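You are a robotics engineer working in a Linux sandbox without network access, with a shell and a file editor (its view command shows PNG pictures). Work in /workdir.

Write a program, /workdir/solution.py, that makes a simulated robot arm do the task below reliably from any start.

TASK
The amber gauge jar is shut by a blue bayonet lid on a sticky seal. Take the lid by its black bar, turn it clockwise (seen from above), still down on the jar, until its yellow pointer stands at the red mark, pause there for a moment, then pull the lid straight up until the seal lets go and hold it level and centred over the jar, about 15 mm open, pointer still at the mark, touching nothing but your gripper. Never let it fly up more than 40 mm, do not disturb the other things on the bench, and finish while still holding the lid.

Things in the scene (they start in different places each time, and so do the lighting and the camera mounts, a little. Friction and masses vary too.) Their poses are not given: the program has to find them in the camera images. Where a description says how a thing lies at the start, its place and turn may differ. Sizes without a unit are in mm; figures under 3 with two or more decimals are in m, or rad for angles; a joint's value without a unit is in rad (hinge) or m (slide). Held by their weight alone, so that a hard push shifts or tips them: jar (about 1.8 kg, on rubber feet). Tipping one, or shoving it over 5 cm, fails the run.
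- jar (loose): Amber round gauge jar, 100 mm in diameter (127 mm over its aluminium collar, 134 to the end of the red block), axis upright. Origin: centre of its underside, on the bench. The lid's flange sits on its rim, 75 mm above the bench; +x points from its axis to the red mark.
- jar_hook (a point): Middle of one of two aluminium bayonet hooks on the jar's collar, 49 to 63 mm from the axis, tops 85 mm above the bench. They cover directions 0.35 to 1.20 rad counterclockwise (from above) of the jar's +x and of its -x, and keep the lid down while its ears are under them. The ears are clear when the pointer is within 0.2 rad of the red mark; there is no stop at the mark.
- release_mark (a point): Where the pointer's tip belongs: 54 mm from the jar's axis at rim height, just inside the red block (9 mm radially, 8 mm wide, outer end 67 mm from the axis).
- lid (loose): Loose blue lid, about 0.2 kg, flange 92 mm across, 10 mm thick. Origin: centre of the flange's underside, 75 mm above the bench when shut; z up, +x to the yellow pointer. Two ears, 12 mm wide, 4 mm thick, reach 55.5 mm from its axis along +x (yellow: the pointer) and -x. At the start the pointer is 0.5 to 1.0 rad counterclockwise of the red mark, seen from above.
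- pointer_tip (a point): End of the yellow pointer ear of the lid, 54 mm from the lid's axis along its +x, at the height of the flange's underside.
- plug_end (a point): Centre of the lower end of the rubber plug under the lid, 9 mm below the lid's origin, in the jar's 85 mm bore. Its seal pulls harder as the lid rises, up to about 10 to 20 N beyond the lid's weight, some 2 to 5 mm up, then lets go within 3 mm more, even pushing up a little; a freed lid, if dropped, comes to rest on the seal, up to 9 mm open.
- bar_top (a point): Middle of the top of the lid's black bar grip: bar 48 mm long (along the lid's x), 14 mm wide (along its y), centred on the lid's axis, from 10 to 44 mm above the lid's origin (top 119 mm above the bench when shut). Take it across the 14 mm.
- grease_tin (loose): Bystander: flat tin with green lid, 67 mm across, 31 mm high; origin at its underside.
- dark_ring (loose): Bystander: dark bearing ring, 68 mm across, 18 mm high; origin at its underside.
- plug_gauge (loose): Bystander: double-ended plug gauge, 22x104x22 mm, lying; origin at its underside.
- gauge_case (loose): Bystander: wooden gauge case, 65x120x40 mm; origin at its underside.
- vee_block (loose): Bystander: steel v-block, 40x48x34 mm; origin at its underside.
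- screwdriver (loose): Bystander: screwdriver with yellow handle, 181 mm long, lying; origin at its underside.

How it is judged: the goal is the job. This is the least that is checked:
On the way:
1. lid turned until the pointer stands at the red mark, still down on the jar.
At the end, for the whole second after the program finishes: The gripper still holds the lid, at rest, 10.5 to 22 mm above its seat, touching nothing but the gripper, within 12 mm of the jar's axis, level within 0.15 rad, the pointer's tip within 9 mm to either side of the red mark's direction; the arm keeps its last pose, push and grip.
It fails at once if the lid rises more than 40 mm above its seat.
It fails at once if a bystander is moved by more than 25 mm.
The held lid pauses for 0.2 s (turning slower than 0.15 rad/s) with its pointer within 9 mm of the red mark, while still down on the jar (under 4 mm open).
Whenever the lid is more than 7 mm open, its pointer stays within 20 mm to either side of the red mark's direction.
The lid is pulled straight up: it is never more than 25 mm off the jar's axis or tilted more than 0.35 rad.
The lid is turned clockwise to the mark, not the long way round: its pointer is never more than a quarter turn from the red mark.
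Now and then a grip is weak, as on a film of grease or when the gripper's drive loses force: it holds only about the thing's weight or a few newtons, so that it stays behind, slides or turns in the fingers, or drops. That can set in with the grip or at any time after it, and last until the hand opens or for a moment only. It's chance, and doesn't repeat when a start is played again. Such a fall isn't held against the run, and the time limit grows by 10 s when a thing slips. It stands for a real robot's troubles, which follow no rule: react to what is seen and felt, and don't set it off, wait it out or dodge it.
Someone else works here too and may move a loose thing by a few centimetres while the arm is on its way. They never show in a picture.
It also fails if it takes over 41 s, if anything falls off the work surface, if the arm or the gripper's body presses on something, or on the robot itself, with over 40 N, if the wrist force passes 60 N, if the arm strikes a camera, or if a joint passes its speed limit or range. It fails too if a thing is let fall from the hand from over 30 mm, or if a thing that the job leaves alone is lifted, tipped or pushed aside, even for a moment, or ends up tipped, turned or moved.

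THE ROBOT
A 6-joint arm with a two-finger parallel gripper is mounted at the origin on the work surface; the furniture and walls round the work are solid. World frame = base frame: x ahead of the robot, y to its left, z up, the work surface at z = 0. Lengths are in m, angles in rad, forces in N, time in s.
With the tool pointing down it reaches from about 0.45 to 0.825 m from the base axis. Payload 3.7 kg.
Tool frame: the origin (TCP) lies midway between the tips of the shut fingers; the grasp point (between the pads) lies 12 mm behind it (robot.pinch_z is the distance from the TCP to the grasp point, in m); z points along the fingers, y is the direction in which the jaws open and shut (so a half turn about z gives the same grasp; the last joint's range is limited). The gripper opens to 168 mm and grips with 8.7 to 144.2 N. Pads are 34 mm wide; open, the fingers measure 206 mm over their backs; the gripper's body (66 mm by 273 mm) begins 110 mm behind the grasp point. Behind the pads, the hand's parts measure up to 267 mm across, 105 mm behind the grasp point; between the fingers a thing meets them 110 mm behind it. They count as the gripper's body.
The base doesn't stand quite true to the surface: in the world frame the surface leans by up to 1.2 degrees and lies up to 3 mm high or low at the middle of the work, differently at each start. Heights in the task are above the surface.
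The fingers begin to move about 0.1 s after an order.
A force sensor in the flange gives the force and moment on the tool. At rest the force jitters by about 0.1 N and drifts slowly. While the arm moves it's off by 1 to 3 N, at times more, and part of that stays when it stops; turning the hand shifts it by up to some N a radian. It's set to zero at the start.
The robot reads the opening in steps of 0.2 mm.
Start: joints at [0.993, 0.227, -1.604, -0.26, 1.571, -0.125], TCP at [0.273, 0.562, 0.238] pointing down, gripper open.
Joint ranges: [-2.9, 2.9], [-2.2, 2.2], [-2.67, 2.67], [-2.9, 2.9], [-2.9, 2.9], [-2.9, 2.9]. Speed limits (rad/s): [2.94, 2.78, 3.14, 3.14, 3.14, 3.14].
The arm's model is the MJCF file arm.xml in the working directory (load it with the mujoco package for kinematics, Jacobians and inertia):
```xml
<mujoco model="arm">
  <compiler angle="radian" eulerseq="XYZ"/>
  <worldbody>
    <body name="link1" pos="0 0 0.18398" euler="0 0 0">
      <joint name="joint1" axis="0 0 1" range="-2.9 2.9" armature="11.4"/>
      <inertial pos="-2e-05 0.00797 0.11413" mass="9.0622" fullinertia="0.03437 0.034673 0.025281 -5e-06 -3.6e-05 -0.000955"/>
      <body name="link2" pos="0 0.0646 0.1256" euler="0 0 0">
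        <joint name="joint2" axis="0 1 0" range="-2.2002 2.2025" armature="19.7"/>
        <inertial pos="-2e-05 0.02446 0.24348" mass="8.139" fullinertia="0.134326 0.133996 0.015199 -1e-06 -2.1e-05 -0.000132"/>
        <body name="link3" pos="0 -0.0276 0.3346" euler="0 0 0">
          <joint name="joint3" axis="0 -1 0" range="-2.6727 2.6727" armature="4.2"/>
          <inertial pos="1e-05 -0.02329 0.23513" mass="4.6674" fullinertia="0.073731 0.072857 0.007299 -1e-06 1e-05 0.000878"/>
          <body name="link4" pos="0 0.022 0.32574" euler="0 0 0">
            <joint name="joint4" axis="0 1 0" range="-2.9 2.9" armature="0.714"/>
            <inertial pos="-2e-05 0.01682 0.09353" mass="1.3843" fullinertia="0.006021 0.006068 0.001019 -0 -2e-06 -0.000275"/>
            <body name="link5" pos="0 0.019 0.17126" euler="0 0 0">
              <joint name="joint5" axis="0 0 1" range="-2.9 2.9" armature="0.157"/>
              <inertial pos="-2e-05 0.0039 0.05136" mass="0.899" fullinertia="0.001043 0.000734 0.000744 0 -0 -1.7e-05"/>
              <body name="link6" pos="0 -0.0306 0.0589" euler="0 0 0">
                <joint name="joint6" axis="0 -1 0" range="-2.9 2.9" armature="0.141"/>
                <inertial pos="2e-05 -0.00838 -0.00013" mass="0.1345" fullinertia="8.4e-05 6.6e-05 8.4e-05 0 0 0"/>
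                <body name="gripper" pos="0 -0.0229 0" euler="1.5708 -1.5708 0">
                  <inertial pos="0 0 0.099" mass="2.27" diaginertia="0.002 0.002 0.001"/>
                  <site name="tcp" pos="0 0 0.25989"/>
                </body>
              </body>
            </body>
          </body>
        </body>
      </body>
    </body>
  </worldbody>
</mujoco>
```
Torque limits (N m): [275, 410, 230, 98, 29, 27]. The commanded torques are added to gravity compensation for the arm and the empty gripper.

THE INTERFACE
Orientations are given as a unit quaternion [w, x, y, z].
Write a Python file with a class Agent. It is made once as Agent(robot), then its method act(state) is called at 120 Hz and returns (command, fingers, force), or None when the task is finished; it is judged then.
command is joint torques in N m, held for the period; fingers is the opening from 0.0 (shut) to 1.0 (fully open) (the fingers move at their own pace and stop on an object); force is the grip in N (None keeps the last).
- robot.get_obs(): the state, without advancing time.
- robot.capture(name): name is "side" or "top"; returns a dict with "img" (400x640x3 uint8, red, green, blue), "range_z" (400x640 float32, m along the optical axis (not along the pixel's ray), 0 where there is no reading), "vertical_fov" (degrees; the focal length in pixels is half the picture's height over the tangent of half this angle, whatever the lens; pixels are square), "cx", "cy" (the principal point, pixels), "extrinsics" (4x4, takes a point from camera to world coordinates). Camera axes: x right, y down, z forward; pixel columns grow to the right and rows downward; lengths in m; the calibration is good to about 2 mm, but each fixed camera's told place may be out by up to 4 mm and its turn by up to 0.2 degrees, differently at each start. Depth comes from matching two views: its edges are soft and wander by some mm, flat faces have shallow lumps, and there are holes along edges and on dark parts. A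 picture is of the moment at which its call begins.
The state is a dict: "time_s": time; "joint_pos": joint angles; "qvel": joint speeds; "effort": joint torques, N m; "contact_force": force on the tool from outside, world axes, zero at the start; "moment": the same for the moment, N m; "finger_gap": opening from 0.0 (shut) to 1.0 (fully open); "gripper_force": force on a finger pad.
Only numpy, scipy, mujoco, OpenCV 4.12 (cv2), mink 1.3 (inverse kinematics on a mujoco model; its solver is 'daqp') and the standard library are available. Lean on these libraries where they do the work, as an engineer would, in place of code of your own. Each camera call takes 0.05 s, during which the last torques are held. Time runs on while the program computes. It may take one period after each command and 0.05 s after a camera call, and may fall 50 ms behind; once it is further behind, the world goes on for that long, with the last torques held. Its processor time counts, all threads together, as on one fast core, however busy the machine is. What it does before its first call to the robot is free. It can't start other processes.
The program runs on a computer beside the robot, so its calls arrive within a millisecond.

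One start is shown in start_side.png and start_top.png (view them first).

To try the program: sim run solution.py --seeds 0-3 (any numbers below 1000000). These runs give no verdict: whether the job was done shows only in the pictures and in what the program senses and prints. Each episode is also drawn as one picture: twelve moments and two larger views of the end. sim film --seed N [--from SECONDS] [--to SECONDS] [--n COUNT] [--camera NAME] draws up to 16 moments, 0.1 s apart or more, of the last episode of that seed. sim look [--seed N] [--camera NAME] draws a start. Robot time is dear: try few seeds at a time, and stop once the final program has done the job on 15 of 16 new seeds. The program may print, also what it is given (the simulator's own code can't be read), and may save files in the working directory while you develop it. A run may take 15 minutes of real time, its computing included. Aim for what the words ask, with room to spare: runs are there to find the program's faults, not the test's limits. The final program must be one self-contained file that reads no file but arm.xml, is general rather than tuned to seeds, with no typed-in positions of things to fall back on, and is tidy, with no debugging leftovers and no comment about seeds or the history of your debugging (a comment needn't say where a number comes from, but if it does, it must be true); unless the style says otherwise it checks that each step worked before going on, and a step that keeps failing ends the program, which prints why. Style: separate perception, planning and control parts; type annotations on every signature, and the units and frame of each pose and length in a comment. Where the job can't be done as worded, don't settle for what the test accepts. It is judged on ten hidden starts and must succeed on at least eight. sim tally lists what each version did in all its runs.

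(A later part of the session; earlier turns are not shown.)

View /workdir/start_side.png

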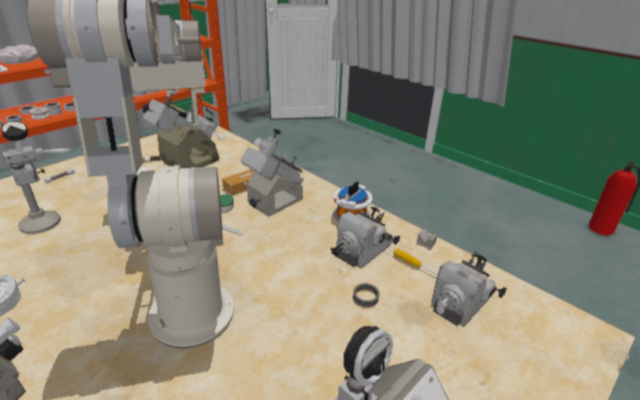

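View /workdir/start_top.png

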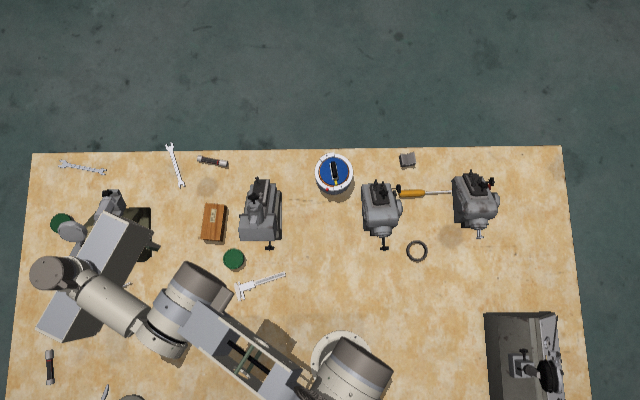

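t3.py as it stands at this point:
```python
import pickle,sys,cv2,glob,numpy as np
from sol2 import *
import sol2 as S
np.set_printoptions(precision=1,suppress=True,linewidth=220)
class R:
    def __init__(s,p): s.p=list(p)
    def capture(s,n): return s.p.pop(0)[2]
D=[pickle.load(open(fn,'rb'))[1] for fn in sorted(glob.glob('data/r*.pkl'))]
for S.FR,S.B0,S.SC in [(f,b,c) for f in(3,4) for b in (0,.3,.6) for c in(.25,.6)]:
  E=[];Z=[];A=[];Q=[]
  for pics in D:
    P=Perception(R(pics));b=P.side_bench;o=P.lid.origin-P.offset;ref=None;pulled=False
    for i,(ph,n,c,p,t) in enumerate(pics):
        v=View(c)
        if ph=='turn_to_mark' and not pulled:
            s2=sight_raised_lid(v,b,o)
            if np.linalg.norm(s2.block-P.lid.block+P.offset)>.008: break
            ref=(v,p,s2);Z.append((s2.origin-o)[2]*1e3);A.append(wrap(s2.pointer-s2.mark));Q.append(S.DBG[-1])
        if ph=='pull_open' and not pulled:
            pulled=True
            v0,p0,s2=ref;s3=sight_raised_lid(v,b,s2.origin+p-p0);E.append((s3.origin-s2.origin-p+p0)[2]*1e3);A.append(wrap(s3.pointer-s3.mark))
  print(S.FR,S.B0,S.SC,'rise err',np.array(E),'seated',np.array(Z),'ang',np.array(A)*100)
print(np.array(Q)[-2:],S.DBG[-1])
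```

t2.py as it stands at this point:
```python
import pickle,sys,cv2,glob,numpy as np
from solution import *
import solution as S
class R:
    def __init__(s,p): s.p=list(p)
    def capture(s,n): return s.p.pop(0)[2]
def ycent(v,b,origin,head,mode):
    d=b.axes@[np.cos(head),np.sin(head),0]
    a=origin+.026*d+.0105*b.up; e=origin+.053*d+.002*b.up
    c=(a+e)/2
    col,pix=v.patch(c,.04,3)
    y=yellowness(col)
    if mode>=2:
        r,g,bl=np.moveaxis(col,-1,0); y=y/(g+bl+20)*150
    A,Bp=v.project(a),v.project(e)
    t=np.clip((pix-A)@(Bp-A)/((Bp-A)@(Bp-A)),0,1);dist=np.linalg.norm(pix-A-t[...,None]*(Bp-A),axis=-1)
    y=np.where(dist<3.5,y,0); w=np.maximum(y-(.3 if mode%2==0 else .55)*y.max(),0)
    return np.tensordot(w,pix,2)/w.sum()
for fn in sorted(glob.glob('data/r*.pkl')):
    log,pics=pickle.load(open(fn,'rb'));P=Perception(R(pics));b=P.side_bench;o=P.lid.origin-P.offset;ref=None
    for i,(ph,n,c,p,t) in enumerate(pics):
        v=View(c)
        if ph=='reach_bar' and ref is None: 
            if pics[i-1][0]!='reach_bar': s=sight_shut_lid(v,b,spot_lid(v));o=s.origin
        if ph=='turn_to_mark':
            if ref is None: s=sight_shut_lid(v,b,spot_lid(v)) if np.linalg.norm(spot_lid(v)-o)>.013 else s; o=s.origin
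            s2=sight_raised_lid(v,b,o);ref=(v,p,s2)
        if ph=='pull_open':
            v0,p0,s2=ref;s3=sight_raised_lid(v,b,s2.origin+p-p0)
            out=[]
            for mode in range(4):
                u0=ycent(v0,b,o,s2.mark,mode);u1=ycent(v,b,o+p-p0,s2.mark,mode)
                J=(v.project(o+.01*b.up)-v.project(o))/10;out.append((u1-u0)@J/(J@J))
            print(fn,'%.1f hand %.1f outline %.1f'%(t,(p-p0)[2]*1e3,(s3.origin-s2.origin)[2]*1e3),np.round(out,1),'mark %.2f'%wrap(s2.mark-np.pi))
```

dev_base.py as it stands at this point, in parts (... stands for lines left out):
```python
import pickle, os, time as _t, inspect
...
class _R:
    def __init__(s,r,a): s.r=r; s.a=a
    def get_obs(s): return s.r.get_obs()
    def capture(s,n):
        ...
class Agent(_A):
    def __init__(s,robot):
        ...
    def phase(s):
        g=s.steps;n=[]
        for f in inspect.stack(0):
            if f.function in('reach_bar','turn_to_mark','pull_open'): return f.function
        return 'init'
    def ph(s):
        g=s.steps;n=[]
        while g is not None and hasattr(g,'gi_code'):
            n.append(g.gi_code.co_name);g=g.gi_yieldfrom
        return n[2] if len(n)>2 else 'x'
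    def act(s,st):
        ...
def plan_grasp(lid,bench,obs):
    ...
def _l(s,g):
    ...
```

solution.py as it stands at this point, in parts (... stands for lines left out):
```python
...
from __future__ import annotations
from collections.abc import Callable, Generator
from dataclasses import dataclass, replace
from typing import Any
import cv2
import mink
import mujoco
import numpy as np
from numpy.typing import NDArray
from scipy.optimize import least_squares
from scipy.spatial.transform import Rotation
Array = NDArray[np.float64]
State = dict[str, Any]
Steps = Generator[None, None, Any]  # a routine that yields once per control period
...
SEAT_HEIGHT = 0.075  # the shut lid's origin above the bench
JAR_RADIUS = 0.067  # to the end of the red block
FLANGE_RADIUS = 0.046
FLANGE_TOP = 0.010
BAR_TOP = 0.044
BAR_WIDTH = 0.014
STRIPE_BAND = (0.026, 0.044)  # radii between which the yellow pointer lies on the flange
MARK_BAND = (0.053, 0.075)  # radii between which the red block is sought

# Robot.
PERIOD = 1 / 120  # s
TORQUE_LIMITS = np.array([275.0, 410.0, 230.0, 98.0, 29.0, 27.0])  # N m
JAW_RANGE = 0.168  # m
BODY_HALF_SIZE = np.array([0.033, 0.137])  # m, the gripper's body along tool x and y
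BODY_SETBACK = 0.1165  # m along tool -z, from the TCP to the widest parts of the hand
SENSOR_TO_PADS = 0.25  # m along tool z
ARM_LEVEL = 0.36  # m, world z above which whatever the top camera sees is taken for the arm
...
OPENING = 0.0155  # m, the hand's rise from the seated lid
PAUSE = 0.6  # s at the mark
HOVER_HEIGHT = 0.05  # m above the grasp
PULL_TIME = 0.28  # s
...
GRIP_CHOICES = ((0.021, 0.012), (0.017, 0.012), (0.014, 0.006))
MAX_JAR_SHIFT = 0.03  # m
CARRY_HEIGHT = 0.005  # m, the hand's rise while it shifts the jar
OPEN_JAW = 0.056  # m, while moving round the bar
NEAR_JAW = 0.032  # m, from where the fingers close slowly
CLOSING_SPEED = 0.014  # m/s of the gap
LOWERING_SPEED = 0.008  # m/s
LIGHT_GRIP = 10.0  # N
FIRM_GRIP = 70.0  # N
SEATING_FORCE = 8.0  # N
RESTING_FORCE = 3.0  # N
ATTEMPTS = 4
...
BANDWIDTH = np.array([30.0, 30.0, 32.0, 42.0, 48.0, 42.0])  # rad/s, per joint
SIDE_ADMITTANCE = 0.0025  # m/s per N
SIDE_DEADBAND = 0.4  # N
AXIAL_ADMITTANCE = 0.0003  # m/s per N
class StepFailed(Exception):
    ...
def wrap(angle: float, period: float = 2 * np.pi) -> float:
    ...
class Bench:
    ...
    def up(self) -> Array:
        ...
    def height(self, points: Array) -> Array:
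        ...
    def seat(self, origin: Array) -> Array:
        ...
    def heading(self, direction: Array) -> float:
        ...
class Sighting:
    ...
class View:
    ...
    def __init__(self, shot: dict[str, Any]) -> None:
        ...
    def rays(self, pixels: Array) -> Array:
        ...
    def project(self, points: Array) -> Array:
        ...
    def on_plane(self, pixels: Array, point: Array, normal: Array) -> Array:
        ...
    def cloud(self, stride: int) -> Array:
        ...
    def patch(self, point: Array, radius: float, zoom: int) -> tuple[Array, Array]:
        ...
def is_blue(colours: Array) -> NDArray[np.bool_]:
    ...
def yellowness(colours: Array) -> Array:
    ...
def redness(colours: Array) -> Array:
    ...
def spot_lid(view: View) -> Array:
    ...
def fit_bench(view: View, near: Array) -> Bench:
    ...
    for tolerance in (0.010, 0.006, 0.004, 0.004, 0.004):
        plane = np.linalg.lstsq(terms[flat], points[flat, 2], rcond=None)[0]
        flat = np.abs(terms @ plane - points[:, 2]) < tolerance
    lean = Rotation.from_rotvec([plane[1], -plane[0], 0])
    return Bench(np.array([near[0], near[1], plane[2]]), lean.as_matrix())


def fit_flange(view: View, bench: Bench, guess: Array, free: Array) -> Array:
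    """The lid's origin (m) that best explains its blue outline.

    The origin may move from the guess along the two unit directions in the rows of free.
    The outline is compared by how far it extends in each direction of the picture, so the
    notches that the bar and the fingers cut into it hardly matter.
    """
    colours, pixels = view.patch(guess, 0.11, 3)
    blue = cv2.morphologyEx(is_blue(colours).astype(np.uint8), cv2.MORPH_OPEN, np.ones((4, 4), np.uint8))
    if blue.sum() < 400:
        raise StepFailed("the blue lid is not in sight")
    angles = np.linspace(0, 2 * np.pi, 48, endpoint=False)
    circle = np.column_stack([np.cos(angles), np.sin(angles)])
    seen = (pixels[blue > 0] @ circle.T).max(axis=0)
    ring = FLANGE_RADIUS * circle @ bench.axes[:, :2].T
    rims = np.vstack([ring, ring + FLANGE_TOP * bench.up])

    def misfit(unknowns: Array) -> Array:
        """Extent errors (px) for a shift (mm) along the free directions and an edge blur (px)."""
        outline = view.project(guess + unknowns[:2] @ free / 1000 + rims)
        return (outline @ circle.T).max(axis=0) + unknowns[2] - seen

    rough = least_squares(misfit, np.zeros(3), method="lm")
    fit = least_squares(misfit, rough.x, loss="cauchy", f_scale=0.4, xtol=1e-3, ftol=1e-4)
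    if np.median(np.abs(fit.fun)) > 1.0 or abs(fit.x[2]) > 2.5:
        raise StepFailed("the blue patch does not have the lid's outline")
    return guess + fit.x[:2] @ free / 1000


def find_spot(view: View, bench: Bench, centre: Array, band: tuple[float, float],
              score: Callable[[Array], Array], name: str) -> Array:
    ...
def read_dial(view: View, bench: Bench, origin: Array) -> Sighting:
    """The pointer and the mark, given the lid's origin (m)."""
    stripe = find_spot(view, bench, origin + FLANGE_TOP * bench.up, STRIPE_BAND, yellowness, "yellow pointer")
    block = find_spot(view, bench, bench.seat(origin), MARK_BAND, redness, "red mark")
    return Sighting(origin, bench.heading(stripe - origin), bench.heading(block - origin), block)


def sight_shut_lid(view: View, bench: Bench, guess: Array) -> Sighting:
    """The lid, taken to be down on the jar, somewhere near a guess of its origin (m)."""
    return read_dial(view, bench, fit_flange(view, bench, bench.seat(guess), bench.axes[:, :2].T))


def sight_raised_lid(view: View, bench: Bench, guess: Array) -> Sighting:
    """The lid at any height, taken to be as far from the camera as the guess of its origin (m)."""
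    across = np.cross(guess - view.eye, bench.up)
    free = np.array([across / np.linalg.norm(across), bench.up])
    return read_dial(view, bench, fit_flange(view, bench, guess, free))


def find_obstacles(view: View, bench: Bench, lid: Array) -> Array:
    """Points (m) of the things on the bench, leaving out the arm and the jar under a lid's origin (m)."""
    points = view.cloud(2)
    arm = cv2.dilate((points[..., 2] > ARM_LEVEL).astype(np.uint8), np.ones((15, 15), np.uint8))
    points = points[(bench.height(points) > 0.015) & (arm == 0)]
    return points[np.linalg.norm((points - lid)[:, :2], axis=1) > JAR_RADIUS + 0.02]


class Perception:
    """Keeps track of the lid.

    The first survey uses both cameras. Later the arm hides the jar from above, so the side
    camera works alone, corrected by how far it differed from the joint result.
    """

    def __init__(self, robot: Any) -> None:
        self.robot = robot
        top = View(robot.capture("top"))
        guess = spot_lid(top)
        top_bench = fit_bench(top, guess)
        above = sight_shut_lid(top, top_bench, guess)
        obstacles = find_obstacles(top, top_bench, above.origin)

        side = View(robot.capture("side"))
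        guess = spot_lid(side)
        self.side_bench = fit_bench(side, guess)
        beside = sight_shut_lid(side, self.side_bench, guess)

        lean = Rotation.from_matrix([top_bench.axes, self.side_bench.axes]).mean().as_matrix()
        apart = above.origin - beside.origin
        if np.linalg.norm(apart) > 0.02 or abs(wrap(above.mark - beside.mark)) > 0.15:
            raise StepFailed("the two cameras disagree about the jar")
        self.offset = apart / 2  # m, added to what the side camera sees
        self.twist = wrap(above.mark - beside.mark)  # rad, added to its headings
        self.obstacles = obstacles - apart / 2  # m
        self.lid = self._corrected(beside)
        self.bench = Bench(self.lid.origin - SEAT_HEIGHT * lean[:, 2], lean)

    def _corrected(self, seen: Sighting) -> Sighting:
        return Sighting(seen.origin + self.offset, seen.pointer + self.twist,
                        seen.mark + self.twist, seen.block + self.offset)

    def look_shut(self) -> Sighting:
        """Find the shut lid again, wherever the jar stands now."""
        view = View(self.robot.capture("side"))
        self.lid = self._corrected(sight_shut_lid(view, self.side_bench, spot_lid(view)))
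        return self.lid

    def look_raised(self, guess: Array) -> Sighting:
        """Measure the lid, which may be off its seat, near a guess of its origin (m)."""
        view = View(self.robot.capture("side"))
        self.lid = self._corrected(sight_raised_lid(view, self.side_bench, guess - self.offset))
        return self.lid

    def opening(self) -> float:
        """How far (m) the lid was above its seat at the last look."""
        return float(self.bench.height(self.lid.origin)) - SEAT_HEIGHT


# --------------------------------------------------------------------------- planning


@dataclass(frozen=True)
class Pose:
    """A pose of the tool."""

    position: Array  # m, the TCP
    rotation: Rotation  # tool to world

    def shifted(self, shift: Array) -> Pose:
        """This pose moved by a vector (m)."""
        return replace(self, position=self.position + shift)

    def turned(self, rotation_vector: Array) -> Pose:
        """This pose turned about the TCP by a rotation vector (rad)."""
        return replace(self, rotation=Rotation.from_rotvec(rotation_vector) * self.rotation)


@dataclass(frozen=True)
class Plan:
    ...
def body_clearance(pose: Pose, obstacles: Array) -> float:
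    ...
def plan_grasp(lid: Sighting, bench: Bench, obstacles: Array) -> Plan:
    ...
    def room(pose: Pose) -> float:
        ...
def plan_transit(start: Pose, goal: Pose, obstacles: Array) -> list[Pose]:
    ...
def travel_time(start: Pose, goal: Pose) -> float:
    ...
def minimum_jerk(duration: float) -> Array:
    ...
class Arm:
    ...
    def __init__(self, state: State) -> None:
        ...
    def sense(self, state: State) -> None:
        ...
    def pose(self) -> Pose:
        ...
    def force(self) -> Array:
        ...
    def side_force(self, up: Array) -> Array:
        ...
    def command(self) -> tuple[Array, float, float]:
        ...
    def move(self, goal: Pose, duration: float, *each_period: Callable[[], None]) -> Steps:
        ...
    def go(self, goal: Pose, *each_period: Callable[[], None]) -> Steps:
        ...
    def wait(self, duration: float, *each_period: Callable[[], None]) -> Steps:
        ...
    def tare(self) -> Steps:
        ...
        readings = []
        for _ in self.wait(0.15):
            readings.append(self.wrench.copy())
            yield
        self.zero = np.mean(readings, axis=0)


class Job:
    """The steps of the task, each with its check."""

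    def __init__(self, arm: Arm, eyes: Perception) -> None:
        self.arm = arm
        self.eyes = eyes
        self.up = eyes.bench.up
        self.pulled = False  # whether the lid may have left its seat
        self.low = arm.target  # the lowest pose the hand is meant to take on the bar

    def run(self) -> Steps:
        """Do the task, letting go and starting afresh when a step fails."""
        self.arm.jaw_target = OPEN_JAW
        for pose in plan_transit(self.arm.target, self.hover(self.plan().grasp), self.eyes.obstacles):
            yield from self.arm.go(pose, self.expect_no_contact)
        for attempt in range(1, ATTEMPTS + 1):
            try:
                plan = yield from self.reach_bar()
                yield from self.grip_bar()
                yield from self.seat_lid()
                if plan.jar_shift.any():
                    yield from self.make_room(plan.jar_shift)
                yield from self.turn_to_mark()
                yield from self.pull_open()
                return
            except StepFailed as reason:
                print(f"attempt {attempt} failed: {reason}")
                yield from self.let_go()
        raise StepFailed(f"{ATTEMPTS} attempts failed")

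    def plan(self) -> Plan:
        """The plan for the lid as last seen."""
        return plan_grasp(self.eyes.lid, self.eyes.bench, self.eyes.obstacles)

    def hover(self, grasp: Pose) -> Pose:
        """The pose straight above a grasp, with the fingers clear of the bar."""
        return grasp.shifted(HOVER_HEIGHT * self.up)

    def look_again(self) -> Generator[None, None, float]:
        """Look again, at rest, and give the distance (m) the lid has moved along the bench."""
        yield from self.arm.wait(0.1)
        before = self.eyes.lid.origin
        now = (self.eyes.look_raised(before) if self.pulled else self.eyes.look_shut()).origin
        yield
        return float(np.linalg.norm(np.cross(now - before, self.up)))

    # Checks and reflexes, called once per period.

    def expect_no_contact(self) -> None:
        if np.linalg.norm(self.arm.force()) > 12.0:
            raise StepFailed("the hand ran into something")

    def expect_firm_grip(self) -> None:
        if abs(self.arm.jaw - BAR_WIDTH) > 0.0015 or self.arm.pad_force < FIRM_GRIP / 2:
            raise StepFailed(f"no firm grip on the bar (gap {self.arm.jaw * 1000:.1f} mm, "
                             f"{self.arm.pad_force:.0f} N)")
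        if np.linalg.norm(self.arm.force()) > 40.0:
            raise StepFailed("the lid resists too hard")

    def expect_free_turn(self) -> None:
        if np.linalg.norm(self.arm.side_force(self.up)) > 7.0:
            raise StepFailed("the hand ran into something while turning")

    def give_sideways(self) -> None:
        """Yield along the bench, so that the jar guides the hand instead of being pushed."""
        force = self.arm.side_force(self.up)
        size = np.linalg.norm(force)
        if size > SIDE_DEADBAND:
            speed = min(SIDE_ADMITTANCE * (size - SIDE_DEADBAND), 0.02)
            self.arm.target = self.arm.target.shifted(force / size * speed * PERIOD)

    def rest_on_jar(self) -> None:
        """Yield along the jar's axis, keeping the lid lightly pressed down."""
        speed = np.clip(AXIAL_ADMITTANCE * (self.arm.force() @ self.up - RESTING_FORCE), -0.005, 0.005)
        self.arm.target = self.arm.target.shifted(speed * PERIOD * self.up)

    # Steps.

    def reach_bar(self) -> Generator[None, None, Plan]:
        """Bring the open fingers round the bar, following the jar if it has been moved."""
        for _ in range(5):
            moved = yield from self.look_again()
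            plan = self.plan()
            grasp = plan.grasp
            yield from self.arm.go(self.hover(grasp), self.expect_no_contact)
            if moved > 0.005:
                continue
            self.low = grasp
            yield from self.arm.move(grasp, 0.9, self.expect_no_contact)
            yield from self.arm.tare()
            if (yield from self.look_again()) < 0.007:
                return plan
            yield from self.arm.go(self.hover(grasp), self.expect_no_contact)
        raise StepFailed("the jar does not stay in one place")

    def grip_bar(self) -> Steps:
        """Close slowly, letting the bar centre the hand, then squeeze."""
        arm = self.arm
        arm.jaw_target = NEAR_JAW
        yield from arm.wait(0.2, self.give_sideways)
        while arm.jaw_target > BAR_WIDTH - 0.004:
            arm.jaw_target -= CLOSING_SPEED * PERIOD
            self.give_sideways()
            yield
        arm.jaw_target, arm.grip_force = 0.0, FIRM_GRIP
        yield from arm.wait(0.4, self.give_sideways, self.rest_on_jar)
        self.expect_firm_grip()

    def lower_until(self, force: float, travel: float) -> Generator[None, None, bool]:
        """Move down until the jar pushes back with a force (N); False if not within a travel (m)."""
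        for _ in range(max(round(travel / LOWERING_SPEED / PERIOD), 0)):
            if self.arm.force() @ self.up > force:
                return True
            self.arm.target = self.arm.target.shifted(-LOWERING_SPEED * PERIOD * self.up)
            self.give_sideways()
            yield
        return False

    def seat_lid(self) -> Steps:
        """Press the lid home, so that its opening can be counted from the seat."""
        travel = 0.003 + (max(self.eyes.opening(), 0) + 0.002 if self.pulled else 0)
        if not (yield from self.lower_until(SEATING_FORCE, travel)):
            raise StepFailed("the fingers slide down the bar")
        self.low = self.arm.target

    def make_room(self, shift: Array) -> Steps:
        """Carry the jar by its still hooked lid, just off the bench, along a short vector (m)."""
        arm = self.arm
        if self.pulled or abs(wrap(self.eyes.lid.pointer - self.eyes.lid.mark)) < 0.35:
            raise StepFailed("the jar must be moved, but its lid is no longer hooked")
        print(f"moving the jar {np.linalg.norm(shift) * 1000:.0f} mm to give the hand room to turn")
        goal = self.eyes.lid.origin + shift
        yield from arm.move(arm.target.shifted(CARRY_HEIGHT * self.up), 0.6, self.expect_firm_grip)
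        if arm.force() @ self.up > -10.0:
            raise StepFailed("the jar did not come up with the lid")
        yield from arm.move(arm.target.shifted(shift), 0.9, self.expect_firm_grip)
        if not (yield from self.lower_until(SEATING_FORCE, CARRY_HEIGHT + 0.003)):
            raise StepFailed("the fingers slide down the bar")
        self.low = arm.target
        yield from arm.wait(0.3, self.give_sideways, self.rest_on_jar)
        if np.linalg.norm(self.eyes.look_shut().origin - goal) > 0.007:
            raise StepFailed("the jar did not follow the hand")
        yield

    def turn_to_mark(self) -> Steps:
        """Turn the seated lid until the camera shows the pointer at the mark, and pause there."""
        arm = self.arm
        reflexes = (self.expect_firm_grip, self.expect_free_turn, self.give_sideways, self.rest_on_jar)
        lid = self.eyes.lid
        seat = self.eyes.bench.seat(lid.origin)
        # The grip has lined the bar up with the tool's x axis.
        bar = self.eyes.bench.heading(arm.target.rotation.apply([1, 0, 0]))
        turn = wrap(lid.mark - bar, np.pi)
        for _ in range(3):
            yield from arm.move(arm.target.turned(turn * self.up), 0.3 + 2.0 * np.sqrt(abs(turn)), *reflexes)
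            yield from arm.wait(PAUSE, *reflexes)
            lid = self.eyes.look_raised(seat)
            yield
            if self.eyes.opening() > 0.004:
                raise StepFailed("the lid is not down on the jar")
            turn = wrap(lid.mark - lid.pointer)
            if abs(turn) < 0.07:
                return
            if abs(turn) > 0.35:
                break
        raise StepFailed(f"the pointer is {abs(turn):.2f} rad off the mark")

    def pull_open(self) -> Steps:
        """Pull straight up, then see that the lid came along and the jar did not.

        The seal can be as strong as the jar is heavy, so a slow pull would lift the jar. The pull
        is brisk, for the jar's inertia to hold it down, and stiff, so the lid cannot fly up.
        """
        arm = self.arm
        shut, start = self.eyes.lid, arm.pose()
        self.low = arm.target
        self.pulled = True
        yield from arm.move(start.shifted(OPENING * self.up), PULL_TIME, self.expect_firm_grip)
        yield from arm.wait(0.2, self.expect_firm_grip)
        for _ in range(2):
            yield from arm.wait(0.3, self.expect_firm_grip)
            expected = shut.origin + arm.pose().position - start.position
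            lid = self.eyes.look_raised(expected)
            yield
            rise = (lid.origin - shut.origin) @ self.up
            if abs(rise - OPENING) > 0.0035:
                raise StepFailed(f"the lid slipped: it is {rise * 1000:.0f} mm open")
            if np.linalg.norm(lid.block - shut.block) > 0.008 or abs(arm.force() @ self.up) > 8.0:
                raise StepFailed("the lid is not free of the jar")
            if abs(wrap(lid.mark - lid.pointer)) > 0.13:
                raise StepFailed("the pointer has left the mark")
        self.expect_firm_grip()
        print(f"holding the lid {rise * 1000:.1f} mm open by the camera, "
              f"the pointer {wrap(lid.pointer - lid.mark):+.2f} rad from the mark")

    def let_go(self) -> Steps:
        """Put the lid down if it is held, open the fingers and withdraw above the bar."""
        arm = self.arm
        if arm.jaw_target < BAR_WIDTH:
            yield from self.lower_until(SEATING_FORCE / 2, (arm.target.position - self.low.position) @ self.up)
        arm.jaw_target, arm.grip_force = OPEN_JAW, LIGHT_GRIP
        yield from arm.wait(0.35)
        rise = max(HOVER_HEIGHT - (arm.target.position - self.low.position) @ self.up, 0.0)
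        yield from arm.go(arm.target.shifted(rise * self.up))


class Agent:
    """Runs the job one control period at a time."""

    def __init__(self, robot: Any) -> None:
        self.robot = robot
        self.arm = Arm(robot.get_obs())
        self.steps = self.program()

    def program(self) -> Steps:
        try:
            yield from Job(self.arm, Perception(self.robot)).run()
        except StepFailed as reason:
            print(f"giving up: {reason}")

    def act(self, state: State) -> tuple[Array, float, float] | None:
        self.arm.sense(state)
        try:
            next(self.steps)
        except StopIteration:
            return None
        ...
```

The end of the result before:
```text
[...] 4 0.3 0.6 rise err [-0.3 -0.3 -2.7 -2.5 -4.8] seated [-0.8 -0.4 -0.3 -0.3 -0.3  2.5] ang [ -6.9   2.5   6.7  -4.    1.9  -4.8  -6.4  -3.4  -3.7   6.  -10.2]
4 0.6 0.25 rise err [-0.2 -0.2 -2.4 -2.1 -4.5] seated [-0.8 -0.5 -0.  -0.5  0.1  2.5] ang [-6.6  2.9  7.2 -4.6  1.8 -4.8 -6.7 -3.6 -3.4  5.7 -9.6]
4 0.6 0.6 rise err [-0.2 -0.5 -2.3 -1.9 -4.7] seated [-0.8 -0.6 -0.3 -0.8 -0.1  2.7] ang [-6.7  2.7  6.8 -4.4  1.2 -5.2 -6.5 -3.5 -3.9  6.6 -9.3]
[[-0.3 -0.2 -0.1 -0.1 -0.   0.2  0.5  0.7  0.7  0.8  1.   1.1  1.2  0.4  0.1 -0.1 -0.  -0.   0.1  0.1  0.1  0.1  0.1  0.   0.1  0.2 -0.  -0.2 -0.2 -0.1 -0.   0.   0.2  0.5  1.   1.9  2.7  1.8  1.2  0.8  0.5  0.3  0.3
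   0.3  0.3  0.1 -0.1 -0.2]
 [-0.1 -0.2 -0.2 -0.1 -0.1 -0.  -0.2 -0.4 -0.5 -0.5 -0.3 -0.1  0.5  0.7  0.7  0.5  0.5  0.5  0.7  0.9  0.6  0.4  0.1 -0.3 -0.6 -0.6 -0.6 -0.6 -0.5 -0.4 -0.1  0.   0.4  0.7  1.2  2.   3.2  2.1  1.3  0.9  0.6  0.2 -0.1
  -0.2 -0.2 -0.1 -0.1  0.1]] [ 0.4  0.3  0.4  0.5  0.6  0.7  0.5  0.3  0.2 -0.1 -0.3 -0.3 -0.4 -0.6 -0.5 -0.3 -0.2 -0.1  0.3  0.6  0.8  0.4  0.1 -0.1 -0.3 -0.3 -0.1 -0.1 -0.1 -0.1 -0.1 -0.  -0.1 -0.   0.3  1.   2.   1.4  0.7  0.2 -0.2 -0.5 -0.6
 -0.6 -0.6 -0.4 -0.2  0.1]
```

```bash
cd /workdir; cat > t4.py <<'E'
import pickle,sys,cv2,glob,numpy as np,time
from solution import *
np.set_printoptions(precision=2,suppress=True,linewidth=220)
class R:
    def __init__(s,p): s.p=list(p)
    def capture(s,n): return s.p.pop(0)[2]
def track(v0,v1,b,o,head,X,Y,ear):
    fr=b.axes@Rotation.from_euler('z',head).as_matrix()
    pts=[[x,y,.010] for x in X for y in(-Y,Y)]
    if ear: pts+=[[.055,y,z] for y in(-.006,.006) for z in(0,.004)]
    pts=o+np.array(pts)@fr.T;c=pts.mean(0);Z=4
    t,pt=v0.patch(c,.03,Z);im,pi=v1.patch(c,.06,Z)
    m=np.zeros(t.shape[:2],np.uint8);cv2.fillConvexPoly(m,cv2.convexHull(np.round((v0.project(pts)-pt[0,0])*Z).astype(np.int32)),1)
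    r=cv2.matchTemplate(im,t,cv2.TM_CCOEFF_NORMED,mask=m);r=np.nan_to_num(r,posinf=0,neginf=0)
    k=np.unravel_index(r.argmax(),r.shape);d=pi[k]-pt[0,0]
    J=(v0.project(c+.01*b.up)-v0.project(c))/10
    return d@J/(J@J),np.cross([*J,0],[*d,0])[2]/np.linalg.norm(J),r.max()
for fn in sorted(glob.glob('data/r*.pkl')):
    log,pics=pickle.load(open(fn,'rb'));P=Perception(R(pics));b=P.side_bench;o=P.lid.origin-P.offset;ref=None;pulled=False
    for i,(ph,n,c,p,t) in enumerate(pics):
        v=View(c)
        if ph=='turn_to_mark' and not pulled:
            s=sight_shut_lid(v,b,spot_lid(v))
            ref=(v,p,s)
        elif ph in('pull_open','turn_to_mark'):
            pulled=True
            v0,p0,s2=ref;t0=time.process_time()
            out=[track(v0,v,b,s2.origin,s2.mark,*a) for a in(((.018,.045),.010,0),((.018,.045),.010,1),((.02,.043),.016,0),((.015,.04),.022,0))]
            print(fn[5:12],ph[:4],'%.1f hand %.1f'%(t,(p-p0)[2]*1e3),*np.array(out),'%.3f'%((time.process_time()-t0)/4))
E
python t4.py
```

```text
r163719 pull 14.2 hand 15.5 [15.85  0.38  0.98] [16.02  0.34  0.97] [15.85  0.38  0.99] [14.82  0.15  0.98] 0.036
r163719 turn 22.3 hand 1.4 [ 2.34 -0.11  0.95] [ 0.59 -0.41  0.96] [ 1.38 -0.11  0.97] [ 0.33 -0.34  0.97] 0.039
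r163719 pull 24.8 hand 16.9 [16.8  -0.37  0.95] [16.98 -0.41  0.91] [15.84 -0.37  0.95] [15.78 -0.35  0.94] 0.038
r163719 pull 25.2 hand 16.9 [16.8  -0.37  0.95] [16.98 -0.41  0.9 ] [15.84 -0.37  0.95] [15.78 -0.35  0.94] 0.035
r164054 pull 12.4 hand 15.5 [16.09  0.01  0.97] [15.33  0.2   0.97] [16.09  0.01  0.98] [16.02  0.03  0.98] 0.035
r164054 turn 26.2 hand 1.6 [0.17 0.45 0.98] [0.36 0.64 0.99] [0.17 0.45 0.99] [0.08 0.47 0.98] 0.038
r164054 pull 28.8 hand 17.1 [16.06  0.51  0.98] [15.32  0.45  0.96] [16.06  0.51  0.98] [16.    0.53  0.98] 0.037
r164054 pull 29.2 hand 17.1 [16.06  0.51  0.98] [15.32  0.45  0.96] [16.06  0.51  0.98] [16.    0.53  0.98] 0.037
r166321 pull 10.9 hand 15.6 [15.84 -0.12  0.99] [16.98  0.09  0.93] [15.84 -0.12  0.99] [15.78 -0.1   0.95] 0.038
r166321 pull 11.3 hand 15.6 [15.84  0.13  0.99] [16.01  0.09  0.94] [15.84  0.13  0.99] [15.78 -0.1   0.95] 0.040
r166331 pull 10.7 hand 15.6 [16.08  0.01  0.98] [15.34 -0.04  0.96] [16.08  0.01  0.98] [16.02  0.03  0.99] 0.037
r166331 pull 11.0 hand 15.5 [16.08  0.01  0.98] [15.34 -0.04  0.97] [16.08  0.01  0.99] [16.02  0.03  0.99] 0.039
r166427 pull 13.6 hand 15.6 [16.25  0.06  0.98] [15.49  0.02  0.88] [16.25  0.06  0.99] [16.2   0.07  0.99] 0.041
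r166427 pull 14.0 hand 15.5 [16.25  0.06  0.98] [15.49  0.02  0.89] [16.25  0.06  0.99] [16.2   0.07  0.99] 0.040
r166718 pull 10.7 hand 15.6 [15.8  -0.05  0.99] [15.9   0.2   0.96] [15.8  -0.05  0.99] [15.76 -0.04  0.99] 0.041
r166718 turn 18.5 hand 5.0 [5.61 0.73 0.97] [5.7  0.71 0.96] [5.6  0.48 0.97] [5.56 0.49 0.98] 0.035
r166718 pull 19.4 hand 20.6 [21.4   0.68  0.98] [21.49  0.69  0.94] [21.4   0.68  0.99] [21.36  0.44  0.99] 0.036
r166718 pull 19.7 hand 20.5 [21.4   0.68  0.98] [21.49  0.69  0.95] [21.4   0.68  0.99] [21.36  0.44  0.99] 0.034
```

```bash
cd /workdir; python - <<'E'
s=open('solution.py').read()
def rep(a,b):
    global s
    assert s.count(a)==1,a
    s=s.replace(a,b)
def cut(a,b,new):
    global s
    i=s.index(a);j=s.index(b,i) if b else len(s)
    s=s[:i]+new+s[j:]
rep('''def fit_flange(view: View, bench: Bench, guess: Array, free: Array) -> Array:
    """The lid's origin (m) that best explains its blue outline.

    The origin may move from the guess along the two unit directions in the rows of free.
''','''def fit_flange(view: View, bench: Bench, guess: Array) -> Array:
    """The origin (m) of a shut lid, near a guess (m), that best explains its blue outline.

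''')
rep("    colours, pixels = view.patch(guess, 0.11, 3)\n","    guess = bench.seat(guess)\n    along = bench.axes[:, :2].T\n    colours, pixels = view.patch(guess, 0.11, 3)\n")
rep("circle @ bench.axes[:, :2].T","circle @ along")
rep("shift (mm) along the free directions and","shift (mm) along the bench and")
s=s.replace("@ free / 1000","@ along / 1000")
rep('''given the lid's origin (m)."""''','''given the shut lid's origin (m)."""''')
rep("find_spot(view, bench, bench.seat(origin), MARK","find_spot(view, bench, origin, MARK")
cut('def sight_shut_lid','def find_obstacles','''def track_pointer(before: View, now: View, bench: Bench, lid: Sighting) -> tuple[float, float]:
    """How far (m) the pointer has moved up, and across the view, since a sighting of the shut lid.

    It matches the patch of the flange round the pointer, which the hooks do not hide.
    """
    zoom = 4
    lid_axes = bench.axes @ Rotation.from_euler("z", lid.mark).as_matrix()
    corners = np.array([[0.020, -0.016], [0.043, -0.016], [0.043, 0.016], [0.020, 0.016]])  # m, lid frame
    corners = lid.origin + FLANGE_TOP * bench.up + corners @ lid_axes[:, :2].T
    middle = corners.mean(axis=0)
    template, template_pixels = before.patch(middle, 0.024, zoom)
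    search, search_pixels = now.patch(middle + 0.01 * bench.up, 0.046, zoom)
    mask = np.zeros(template.shape[:2], np.uint8)
    cv2.fillConvexPoly(mask, np.round((before.project(corners) - template_pixels[0, 0]) * zoom).astype(np.int32), 1)
    match = np.nan_to_num(cv2.matchTemplate(search, template, cv2.TM_CCOEFF_NORMED, mask=mask), posinf=0, neginf=0)
    if match.max() < 0.7:
        raise StepFailed("the pointer is no longer seen as it stood at the mark")
    moved = search_pixels[np.unravel_index(match.argmax(), match.shape)] - template_pixels[0, 0]  # px
    across = np.cross(middle - before.eye, bench.up)
    steps = 0.01 * np.array([bench.up, across / np.linalg.norm(across)])  # m
    rise, drift = 0.01 * np.linalg.solve((before.project(middle + steps) - before.project(middle)).T, moved)
    return float(rise), float(drift)


''')
cut('class Perception','# -----','''class Perception:
    """Keeps track of the lid.

    The first survey uses both cameras. Later the arm hides the jar from above, so the side
    camera works alone, corrected by how far it differed from the joint result.
    """

    def __init__(self, robot: Any) -> None:
        self.robot = robot
        top = View(robot.capture("top"))
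        guess = spot_lid(top)
        top_bench = fit_bench(top, guess)
        above = read_dial(top, top_bench, fit_flange(top, top_bench, guess))
        obstacles = find_obstacles(top, top_bench, above.origin)

        side = self._side_view()
        guess = spot_lid(side)
        self.side_bench = fit_bench(side, guess)
        self.seen = read_dial(side, self.side_bench, fit_flange(side, self.side_bench, guess))
        self.reference = side  # the picture in which the shut lid was last measured

        self.offset = (above.origin - self.seen.origin) / 2  # m, added to what the side camera sees
        self.twist = wrap(above.mark - self.seen.mark)  # rad, added to its headings
        if np.linalg.norm(self.offset) > 0.012 or abs(self.twist) > 0.2:
            raise StepFailed("the two cameras disagree about the jar")
        self.obstacles = obstacles - self.offset  # m
        lean = Rotation.from_matrix([top_bench.axes, self.side_bench.axes]).mean().as_matrix()
        self.bench = Bench(self.lid.origin - SEAT_HEIGHT * lean[:, 2], lean)

    def _side_view(self) -> View:
        return View(self.robot.capture("side"))

    @property
    def lid(self) -> Sighting:
        """The best estimate of the shut lid."""
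        seen = self.seen
        return Sighting(seen.origin + self.offset, seen.pointer + self.twist,
                        seen.mark + self.twist, seen.block + self.offset)

    def has_moved(self, tolerance: float) -> bool:
        """Find the shut lid again; adopt the new estimate if it has turned or moved by a tolerance (m)."""
        view = self._side_view()
        old, new = self.seen, read_dial(view, self.side_bench, fit_flange(view, self.side_bench, spot_lid(view)))
        moved = max(np.linalg.norm(new.origin - old.origin), np.linalg.norm(new.block - old.block),
                    STRIPE_BAND[0] * abs(wrap(new.pointer - old.pointer))) > tolerance
        if moved:
            self.seen = new
        return bool(moved)

    def read_in_place(self, shift: Array | float = 0.0) -> Sighting:
        """Read the pointer and the mark of the held, shut lid, which the hand has moved by a vector (m)."""
        self.reference = self._side_view()
        self.seen = read_dial(self.reference, self.side_bench, self.seen.origin + shift)
        return self.lid

    def gauge_opening(self) -> tuple[float, float]:
        """The lid's opening, and its pointer's drift across the view (m), since it was read in place."""
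        view = self._side_view()
        block = find_spot(view, self.side_bench, self.seen.origin, MARK_BAND, redness, "red mark")
        if np.linalg.norm(block - self.seen.block) > 0.008:
            raise StepFailed("the jar has not stayed put")
        return track_pointer(self.reference, view, self.side_bench, self.seen)


''')
cut('class Job','class Agent','''class Job:
    """The steps of the task, each with its check."""

    def __init__(self, arm: Arm, eyes: Perception) -> None:
        self.arm = arm
        self.eyes = eyes
        self.up = eyes.bench.up
        self.low = arm.target  # the hand's pose on the bar of the shut lid

    def run(self) -> Steps:
        """Do the task in two stages, letting go and trying a stage again when it fails."""
        self.arm.jaw_target = OPEN_JAW
        for pose in plan_transit(self.arm.target, self.hover(self.plan().grasp), self.eyes.obstacles):
            yield from self.arm.go(pose, self.force_below(25.0))
        yield from self.persist(self.unlock, self.withdraw)
        yield from self.persist(self.pull_open, self.regrip)

    def persist(self, stage: Callable[[], Steps], recover: Callable[[], Steps]) -> Steps:
        """Try a stage until it works, recovering before each further attempt."""
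        for attempt in range(ATTEMPTS):
            try:
                if attempt:
                    yield from recover()
                yield from stage()
                return
            except StepFailed as reason:
                print(f"{stage.__name__}, attempt {attempt + 1}: {reason}")
        yield from self.set_down()
        raise StepFailed(f"{stage.__name__} failed {ATTEMPTS} times")

    def plan(self) -> Plan:
        """The plan for the lid as last seen."""
        return plan_grasp(self.eyes.lid, self.eyes.bench, self.eyes.obstacles)

    def hover(self, grasp: Pose) -> Pose:
        """The pose straight above a grasp, with the fingers clear of the bar."""
        return grasp.shifted(HOVER_HEIGHT * self.up)

    # Checks and reflexes, called once per period.

    def force_below(self, limit: float) -> Callable[[], None]:
        """A check that the force on the tool stays under a limit (N)."""
        def check() -> None:
            if np.linalg.norm(self.arm.force()) > limit:
                raise StepFailed(f"the hand met more than {limit:.0f} N")
        return check

    def expect_firm_grip(self) -> None:
        """The fingers must be squeezing the bar flat across its width."""
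        if abs(self.arm.jaw - BAR_WIDTH) > 0.0012 or self.arm.pad_force < FIRM_GRIP / 2:
            raise StepFailed(f"no firm grip on the bar (gap {self.arm.jaw * 1000:.1f} mm, "
                             f"{self.arm.pad_force:.0f} N)")

    def give_sideways(self) -> None:
        """Yield along the bench, so that the jar guides the hand instead of being pushed."""
        force = self.arm.side_force(self.up)
        size = np.linalg.norm(force)
        if size > SIDE_DEADBAND:
            speed = min(SIDE_ADMITTANCE * (size - SIDE_DEADBAND), 0.02)
            self.arm.target = self.arm.target.shifted(force / size * speed * PERIOD)

    def rest_on_jar(self) -> None:
        """Yield along the jar's axis, keeping the lid lightly pressed down."""
        speed = np.clip(AXIAL_ADMITTANCE * (self.arm.force() @ self.up - RESTING_FORCE), -0.005, 0.005)
        self.arm.target = self.arm.target.shifted(speed * PERIOD * self.up)

    # Steps.

    def unlock(self) -> Steps:
        """Take the bar and bring the pointer to the mark."""
        plan = yield from self.reach_bar()
        yield from self.grip_bar()
        yield from self.press_home(0.003)
        if plan.jar_shift.any():
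            yield from self.make_room(plan.jar_shift)
        yield from self.turn_to_mark()

    def reach_bar(self) -> Generator[None, None, Plan]:
        """Bring the open fingers round the bar, following the jar if it has been moved."""
        arm, guard = self.arm, self.force_below(12.0)
        for _ in range(5):
            yield from arm.tare()
            moved = self.eyes.has_moved(0.004)
            yield
            plan = self.plan()
            yield from arm.go(self.hover(plan.grasp), self.force_below(25.0))
            if moved:
                print("the lid has moved; following it")
                continue
            self.low = plan.grasp
            yield from arm.move(plan.grasp, 1.2, guard)
            yield from arm.tare()
            moved = self.eyes.has_moved(0.008)
            yield
            if not moved:
                return plan
            yield from arm.go(self.hover(plan.grasp), guard)
        raise StepFailed("the jar does not stay in one place")

    def grip_bar(self) -> Steps:
        """Close slowly, letting the bar centre the hand, then squeeze."""
        arm = self.arm
        arm.jaw_target = NEAR_JAW
        yield from arm.wait(0.2, self.give_sideways)
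        while arm.jaw_target > BAR_WIDTH - 0.004:
            arm.jaw_target -= CLOSING_SPEED * PERIOD
            self.give_sideways()
            yield
        arm.jaw_target, arm.grip_force = 0.0, FIRM_GRIP
        yield from arm.wait(0.4, self.give_sideways, self.rest_on_jar)
        self.expect_firm_grip()

    def lower_until(self, force: float, travel: float) -> Generator[None, None, bool]:
        """Move down until the jar pushes back with a force (N); False if not within a travel (m)."""
        for _ in range(round(travel / LOWERING_SPEED / PERIOD)):
            if self.arm.force() @ self.up > force:
                return True
            self.arm.target = self.arm.target.shifted(-LOWERING_SPEED * PERIOD * self.up)
            self.give_sideways()
            yield
        return False

    def press_home(self, travel: float) -> Steps:
        """Press down, by no more than a travel (m), until the lid and the jar are felt to be seated."""
        if not (yield from self.lower_until(SEATING_FORCE, travel)):
            raise StepFailed("the fingers slide down the bar")
        self.low = self.arm.target

    def make_room(self, shift: Array) -> Steps:
        """Carry the jar by its still hooked lid, just off the bench, along a short vector (m)."""
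        arm, before = self.arm, self.eyes.lid
        checks = (self.expect_firm_grip, self.force_below(35.0))
        if wrap(before.pointer - before.mark) < HOOKED_ANGLE:
            raise StepFailed("the jar must be moved, but its lid is no longer hooked")
        print(f"moving the jar {np.linalg.norm(shift) * 1000:.0f} mm to give the hand room to turn")
        yield from arm.move(arm.target.shifted(CARRY_HEIGHT * self.up), 0.6, *checks)
        if arm.force() @ self.up > -10.0:
            raise StepFailed("the jar did not come up with the lid")
        yield from arm.move(arm.target.shifted(shift), 0.9, *checks)
        yield from self.press_home(CARRY_HEIGHT + 0.003)
        yield from arm.wait(0.3, self.give_sideways, self.rest_on_jar)
        after = self.eyes.read_in_place(shift)
        yield
        if np.linalg.norm(after.block - before.block - shift) > 0.006:
            raise StepFailed("the jar did not follow the hand")

    def turn_to_mark(self) -> Steps:
        """Turn the seated lid until its pointer stands at the mark, and pause there."""
        arm = self.arm
        reflexes = (self.expect_firm_grip, self.force_below(22.0), self.give_sideways, self.rest_on_jar)

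        def turn_left_to_do() -> float:
            """The angle (rad) to the mark from the bar, which the grip lines up with tool x."""
            return wrap(self.eyes.lid.mark - self.eyes.bench.heading(arm.target.rotation.apply([1, 0, 0])), np.pi)

        for _ in range(3):
            turn = turn_left_to_do()
            yield from arm.move(arm.target.turned(turn * self.up), 0.3 + 2.0 * np.sqrt(abs(turn)), *reflexes)
            yield from arm.wait(PAUSE, *reflexes)
            self.low = arm.target
            lid = self.eyes.read_in_place()
            yield
            if abs(wrap(lid.mark - lid.pointer - turn_left_to_do())) > 0.2:
                raise StepFailed("the lid did not turn with the hand")
            if abs(turn_left_to_do()) < 0.05:
                return
        raise StepFailed("the jar turns with the lid")

    def pull_open(self) -> Steps:
        """Pull straight up, then see that the lid came along and the jar did not.

        The seal can be as strong as the jar is heavy, so a slow pull would lift the jar. The pull
        is brisk, for the jar's inertia to hold it down, and stiff, so the lid cannot fly up.
        """
        arm = self.arm
        checks = (self.expect_firm_grip, self.force_below(40.0))
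        rise = (self.low.position - arm.target.position) @ self.up + OPENING
        yield from arm.move(arm.target.shifted(rise * self.up), PULL_TIME, *checks)
        for _ in range(2):
            yield from arm.wait(0.4, *checks)
            if abs(arm.force() @ self.up) > 8.0:
                raise StepFailed("the lid is not free of the jar")
            opening, drift = self.eyes.gauge_opening()
            yield
            if abs(opening - OPENING) > 0.0025:
                raise StepFailed(f"the lid has slipped and is {opening * 1000:.0f} mm open")
            if abs(drift) > 0.004:
                raise StepFailed("the pointer has left the mark")
        self.expect_firm_grip()
        print(f"holding the lid {opening * 1000:.1f} mm open")

    def set_down(self) -> Steps:
        """Lower the lid, if it is held, until something bears it, and open the fingers."""
        arm = self.arm
        if arm.jaw_target < BAR_WIDTH:
            yield from self.lower_until(RESTING_FORCE, (arm.target.position - self.low.position) @ self.up)
        arm.jaw_target, arm.grip_force = OPEN_JAW, LIGHT_GRIP
        yield from arm.wait(0.4)

    def withdraw(self) -> Steps:
        """Let go and rise clear of the bar."""
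        yield from self.set_down()
        rise = (self.low.position - self.arm.target.position) @ self.up + HOVER_HEIGHT
        yield from self.arm.go(self.arm.target.shifted(rise * self.up))

    def regrip(self) -> Steps:
        """Let go and take the bar afresh, at the height where the lid has come to rest."""
        arm = self.arm
        yield from self.set_down()
        opening, _ = self.eyes.gauge_opening()
        yield
        yield from arm.go(self.low.shifted(opening * self.up), self.force_below(12.0))
        yield from arm.tare()
        yield from self.grip_bar()
        opening, _ = self.eyes.gauge_opening()
        yield
        self.low = arm.target.shifted(-opening * self.up)


''')
rep("MARK_BAND = (0.053, 0.075)  # radii between which the red block is sought\n","MARK_BAND = (0.053, 0.075)  # radii between which the red block is sought\nHOOKED_ANGLE = 0.35  # rad from the mark, beyond which the pointer is under a hook\n")
open('solution.py','w').write(s)
d=open('dev_base.py').read()
d=d[:d.index('_lr=')]
d=d.replace("in('reach_bar','turn_to_mark','pull_open')","in('reach_bar','turn_to_mark','pull_open','regrip','make_room')")
d=d.replace("return n[2] if len(n)>2 else 'x'","n=[x for x in n[2:] if x not in('persist','unlock')]\n        return n[0] if n else 'x'")
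d+='''
_rp=Perception.read_in_place
def _r(s,*a):
    r=_rp(s,*a); print('  read ptr-mark %.3f mark %.3f'%(wrap(r.pointer-r.mark),wrap(r.mark-np.pi))); return r
Perception.read_in_place=_r
_g=Perception.gauge_opening
def _gg(s):
    r=_g(s); print('  gauge %.1f %.1f'%(r[0]*1e3,r[1]*1e3)); return r
Perception.gauge_opening=_gg
'''
open('dev_base.py','w').write(d)
E
cat solution.py dev_base.py > dev.py; sim run dev.py --seeds 27,42,2,3,4,6
```

```text
seed 27: ran (12.87 s)
  peaks (forces smoothed over 0.04 s; joint_speed as a share of its limit): {'wrist_N': 10.35, 'joint_speed': 0.41}
  printed:
      plan [528.7  78.7  77.1] mark -0.22 turn -0.59 depth 21 [17, 14, 31] [0. 0. 0.]
      plan [528.7  78.7  77.1] mark -0.22 turn -0.59 depth 21 [17, 14, 31] [0. 0. 0.]
      read ptr-mark -0.050 mark -0.182
      gauge 15.7 -0.2
      gauge 15.7 -0.2
    holding the lid 15.7 mm open
    data/r170578_1847.pkl
    go@0.0 s1.5 z-3/4 | reach_bar@3.5 s0.7 z-1/1 | grip_bar@5.7 s3.0 z-2/4 | press_home@7.9 s1.2 z0/5 | turn_to_mark@7.9 s2.6 z-0/11 | pull_open@10.4 s3.7 z-12/5 | x@11.6 s0.4 z-4/0
seed 42: ran (15.71 s)
  peaks (forces smoothed over 0.04 s; joint_speed as a share of its limit): {'wrist_N': 19.5, 'joint_speed': 0.41}
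  printed:
      plan [502.9  89.4  78.9] mark 0.22 turn -0.91 depth 14 [26, 5, 5] [  8. -13.  -0.]
      plan [502.9  89.4  78.9] mark 0.22 turn -0.91 depth 14 [26, 5, 5] [  8. -13.  -0.]
    moving the jar 15 mm to give the hand room to turn
      read ptr-mark 0.915 mark 0.235
      read ptr-mark -0.034 mark 0.240
      gauge 15.1 -1.2
      gauge 15.1 -0.5
    holding the lid 15.1 mm open
    data/r170667_1846.pkl
    go@0.0 s1.4 z-3/3 | reach_bar@3.4 s0.3 z-2/1 | grip_bar@5.6 s3.1 z-0/4 | press_home@7.8 s1.5 z0/7 | make_room@7.8 s2.6 z-20/13 | turn_to_mark@10.4 s2.2 z-2/12 | pull_open@13.2 s4.2 z-15/5 | x@14.4 s0.1 z-2/0
seed 2: ran (12.78 s)
  peaks (forces smoothed over 0.04 s; joint_speed as a share of its limit): {'wrist_N': 14.17, 'joint_speed': 0.41}
  printed:
      plan [586.   65.2  77.8] mark -0.51 turn -0.49 depth 21 [62, 87, 97] [0. 0. 0.]
      plan [586.   65.2  77.8] mark -0.51 turn -0.49 depth 21 [62, 87, 97] [0. 0. 0.]
      read ptr-mark -0.052 mark -0.507
      gauge 16.0 -0.2
      gauge 16.0 -0.2
    holding the lid 16.0 mm open
    data/r170549_1850.pkl
    go@0.0 s1.4 z-3/3 | reach_bar@3.5 s0.2 z-2/1 | grip_bar@5.7 s2.8 z-1/6 | press_home@7.9 s0.8 z0/5 | turn_to_mark@7.9 s1.6 z-2/11 | pull_open@10.3 s3.5 z-16/5 | x@11.5 s0.1 z-3/0
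seed 3: ran (18.52 s)
  peaks (forces smoothed over 0.04 s; joint_speed as a share of its limit): {'wrist_N': 14.85, 'joint_speed': 0.42}
  printed:
      plan [499.7  71.2  73.5] mark 0.09 turn -0.57 depth 21 [15, 13, 16] [0. 0. 0.]
      plan [499.7  71.2  73.5] mark 0.09 turn -0.57 depth 21 [15, 13, 16] [0. 0. 0.]
    unlock, attempt 1: no firm grip on the bar (gap 13.9 mm, 33 N)
      plan [499.7  71.2  73.5] mark 0.09 turn -0.57 depth 21 [15, 13, 16] [0. 0. 0.]
      read ptr-mark -0.054 mark 0.123
      gauge 14.9 -0.3
      gauge 14.9 -0.3
    holding the lid 14.9 mm open
    data/r170805_1851.pkl
    go@0.0 s1.3 z-4/2 | reach_bar@3.4 s0.3 z-1/1 | grip_bar@5.6 s3.1 z-0/3 | press_home@7.8 s0.8 z0/4 | turn_to_mark@7.8 s3.3 z0/11 | withdraw@8.2 s0.5 z-3/3 | reach_bar@9.1 s0.2 z-1/1 | grip_bar@11.4 s3.1 z-2/4 | press_home@13.5 s0.8 z0/5 | turn_to_mark@13.6 s3.6 z-2/13 | pull_open@16.0 s3.4 z-17/3 | x@17.2 s0.1 z-3/0
seed 4: ran (16.79 s)
  peaks (forces smoothed over 0.04 s; joint_speed as a share of its limit): {'wrist_N': 2.69, 'joint_speed': 0.43}
  printed:
      plan [559.6  18.   75.2] mark -0.53 turn -0.57 depth 21 [75, 75, 74] [0. 0. 0.]
      plan [559.6  18.   75.2] mark -0.53 turn -0.57 depth 21 [75, 75, 74] [0. 0. 0.]
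    unlock, attempt 1: the blue patch does not have the lid's outline
      plan [559.6  18.   75.2] mark -0.53 turn -0.57 depth 21 [75, 75, 74] [0. 0. 0.]
    unlock, attempt 2: the blue patch does not have the lid's outline
      plan [559.6  18.   75.2] mark -0.53 turn -0.57 depth 21 [75, 75, 74] [0. 0. 0.]
    unlock, attempt 3: the blue patch does not have the lid's outline
      plan [559.6  18.   75.2] mark -0.53 turn -0.57 depth 21 [75, 75, 74] [0. 0. 0.]
    unlock, attempt 4: the blue patch does not have the lid's outline
    giving up: unlock failed 4 times
    data/r171197_1882.pkl
    go@0.0 s1.4 z-3/4 | reach_bar@3.5 s0.7 z-1/1 | withdraw@5.7 s0.1 z-3/1 | reach_bar@6.6 s0.2 z-1/1 | withdraw@8.8 s0.1 z-3/3 | reach_bar@9.8 s0.2 z-1/2 | withdraw@11.9 s0.1 z-3/2 | reach_bar@12.9 s0.2 z-1/2 | set_down@15.0 s0.0 z-0/0 | x@15.5 s0.0 z-0/0
seed 6: ran (13.09 s)
  peaks (forces smoothed over 0.04 s; joint_speed as a share of its limit): {'wrist_N': 15.01, 'joint_speed': 0.42}
  printed:
      plan [627.7   5.8  80.3] mark -0.17 turn -0.64 depth 21 [120, 116, 88] [0. 0. 0.]
      plan [627.7   5.8  80.3] mark -0.17 turn -0.64 depth 21 [120, 116, 88] [0. 0. 0.]
      read ptr-mark -0.036 mark -0.169
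      gauge 16.1 0.2
      gauge 16.1 0.2
    holding the lid 16.1 mm open
    data/r171112_1885.pkl
    go@0.0 s1.7 z-3/3 | reach_bar@3.6 s0.6 z-1/1 | grip_bar@5.8 s2.6 z-2/4 | press_home@8.0 s1.0 z0/8 | turn_to_mark@8.0 s2.5 z-2/11 | pull_open@10.6 s3.0 z-19/1 | x@11.8 s0.3 z-3/0
seed 2 drawn, picture: /workdir/pics/film_22_2.png
seed 3 drawn, picture: /workdir/pics/film_22_3.png
seed 4 drawn, picture: /workdir/pics/film_22_4.png
seed 6 drawn, picture: /workdir/pics/film_22_6.png
seed 27 drawn, picture: /workdir/pics/film_22_27.png
seed 42 drawn, picture: /workdir/pics/film_22_42.png
6 run
```

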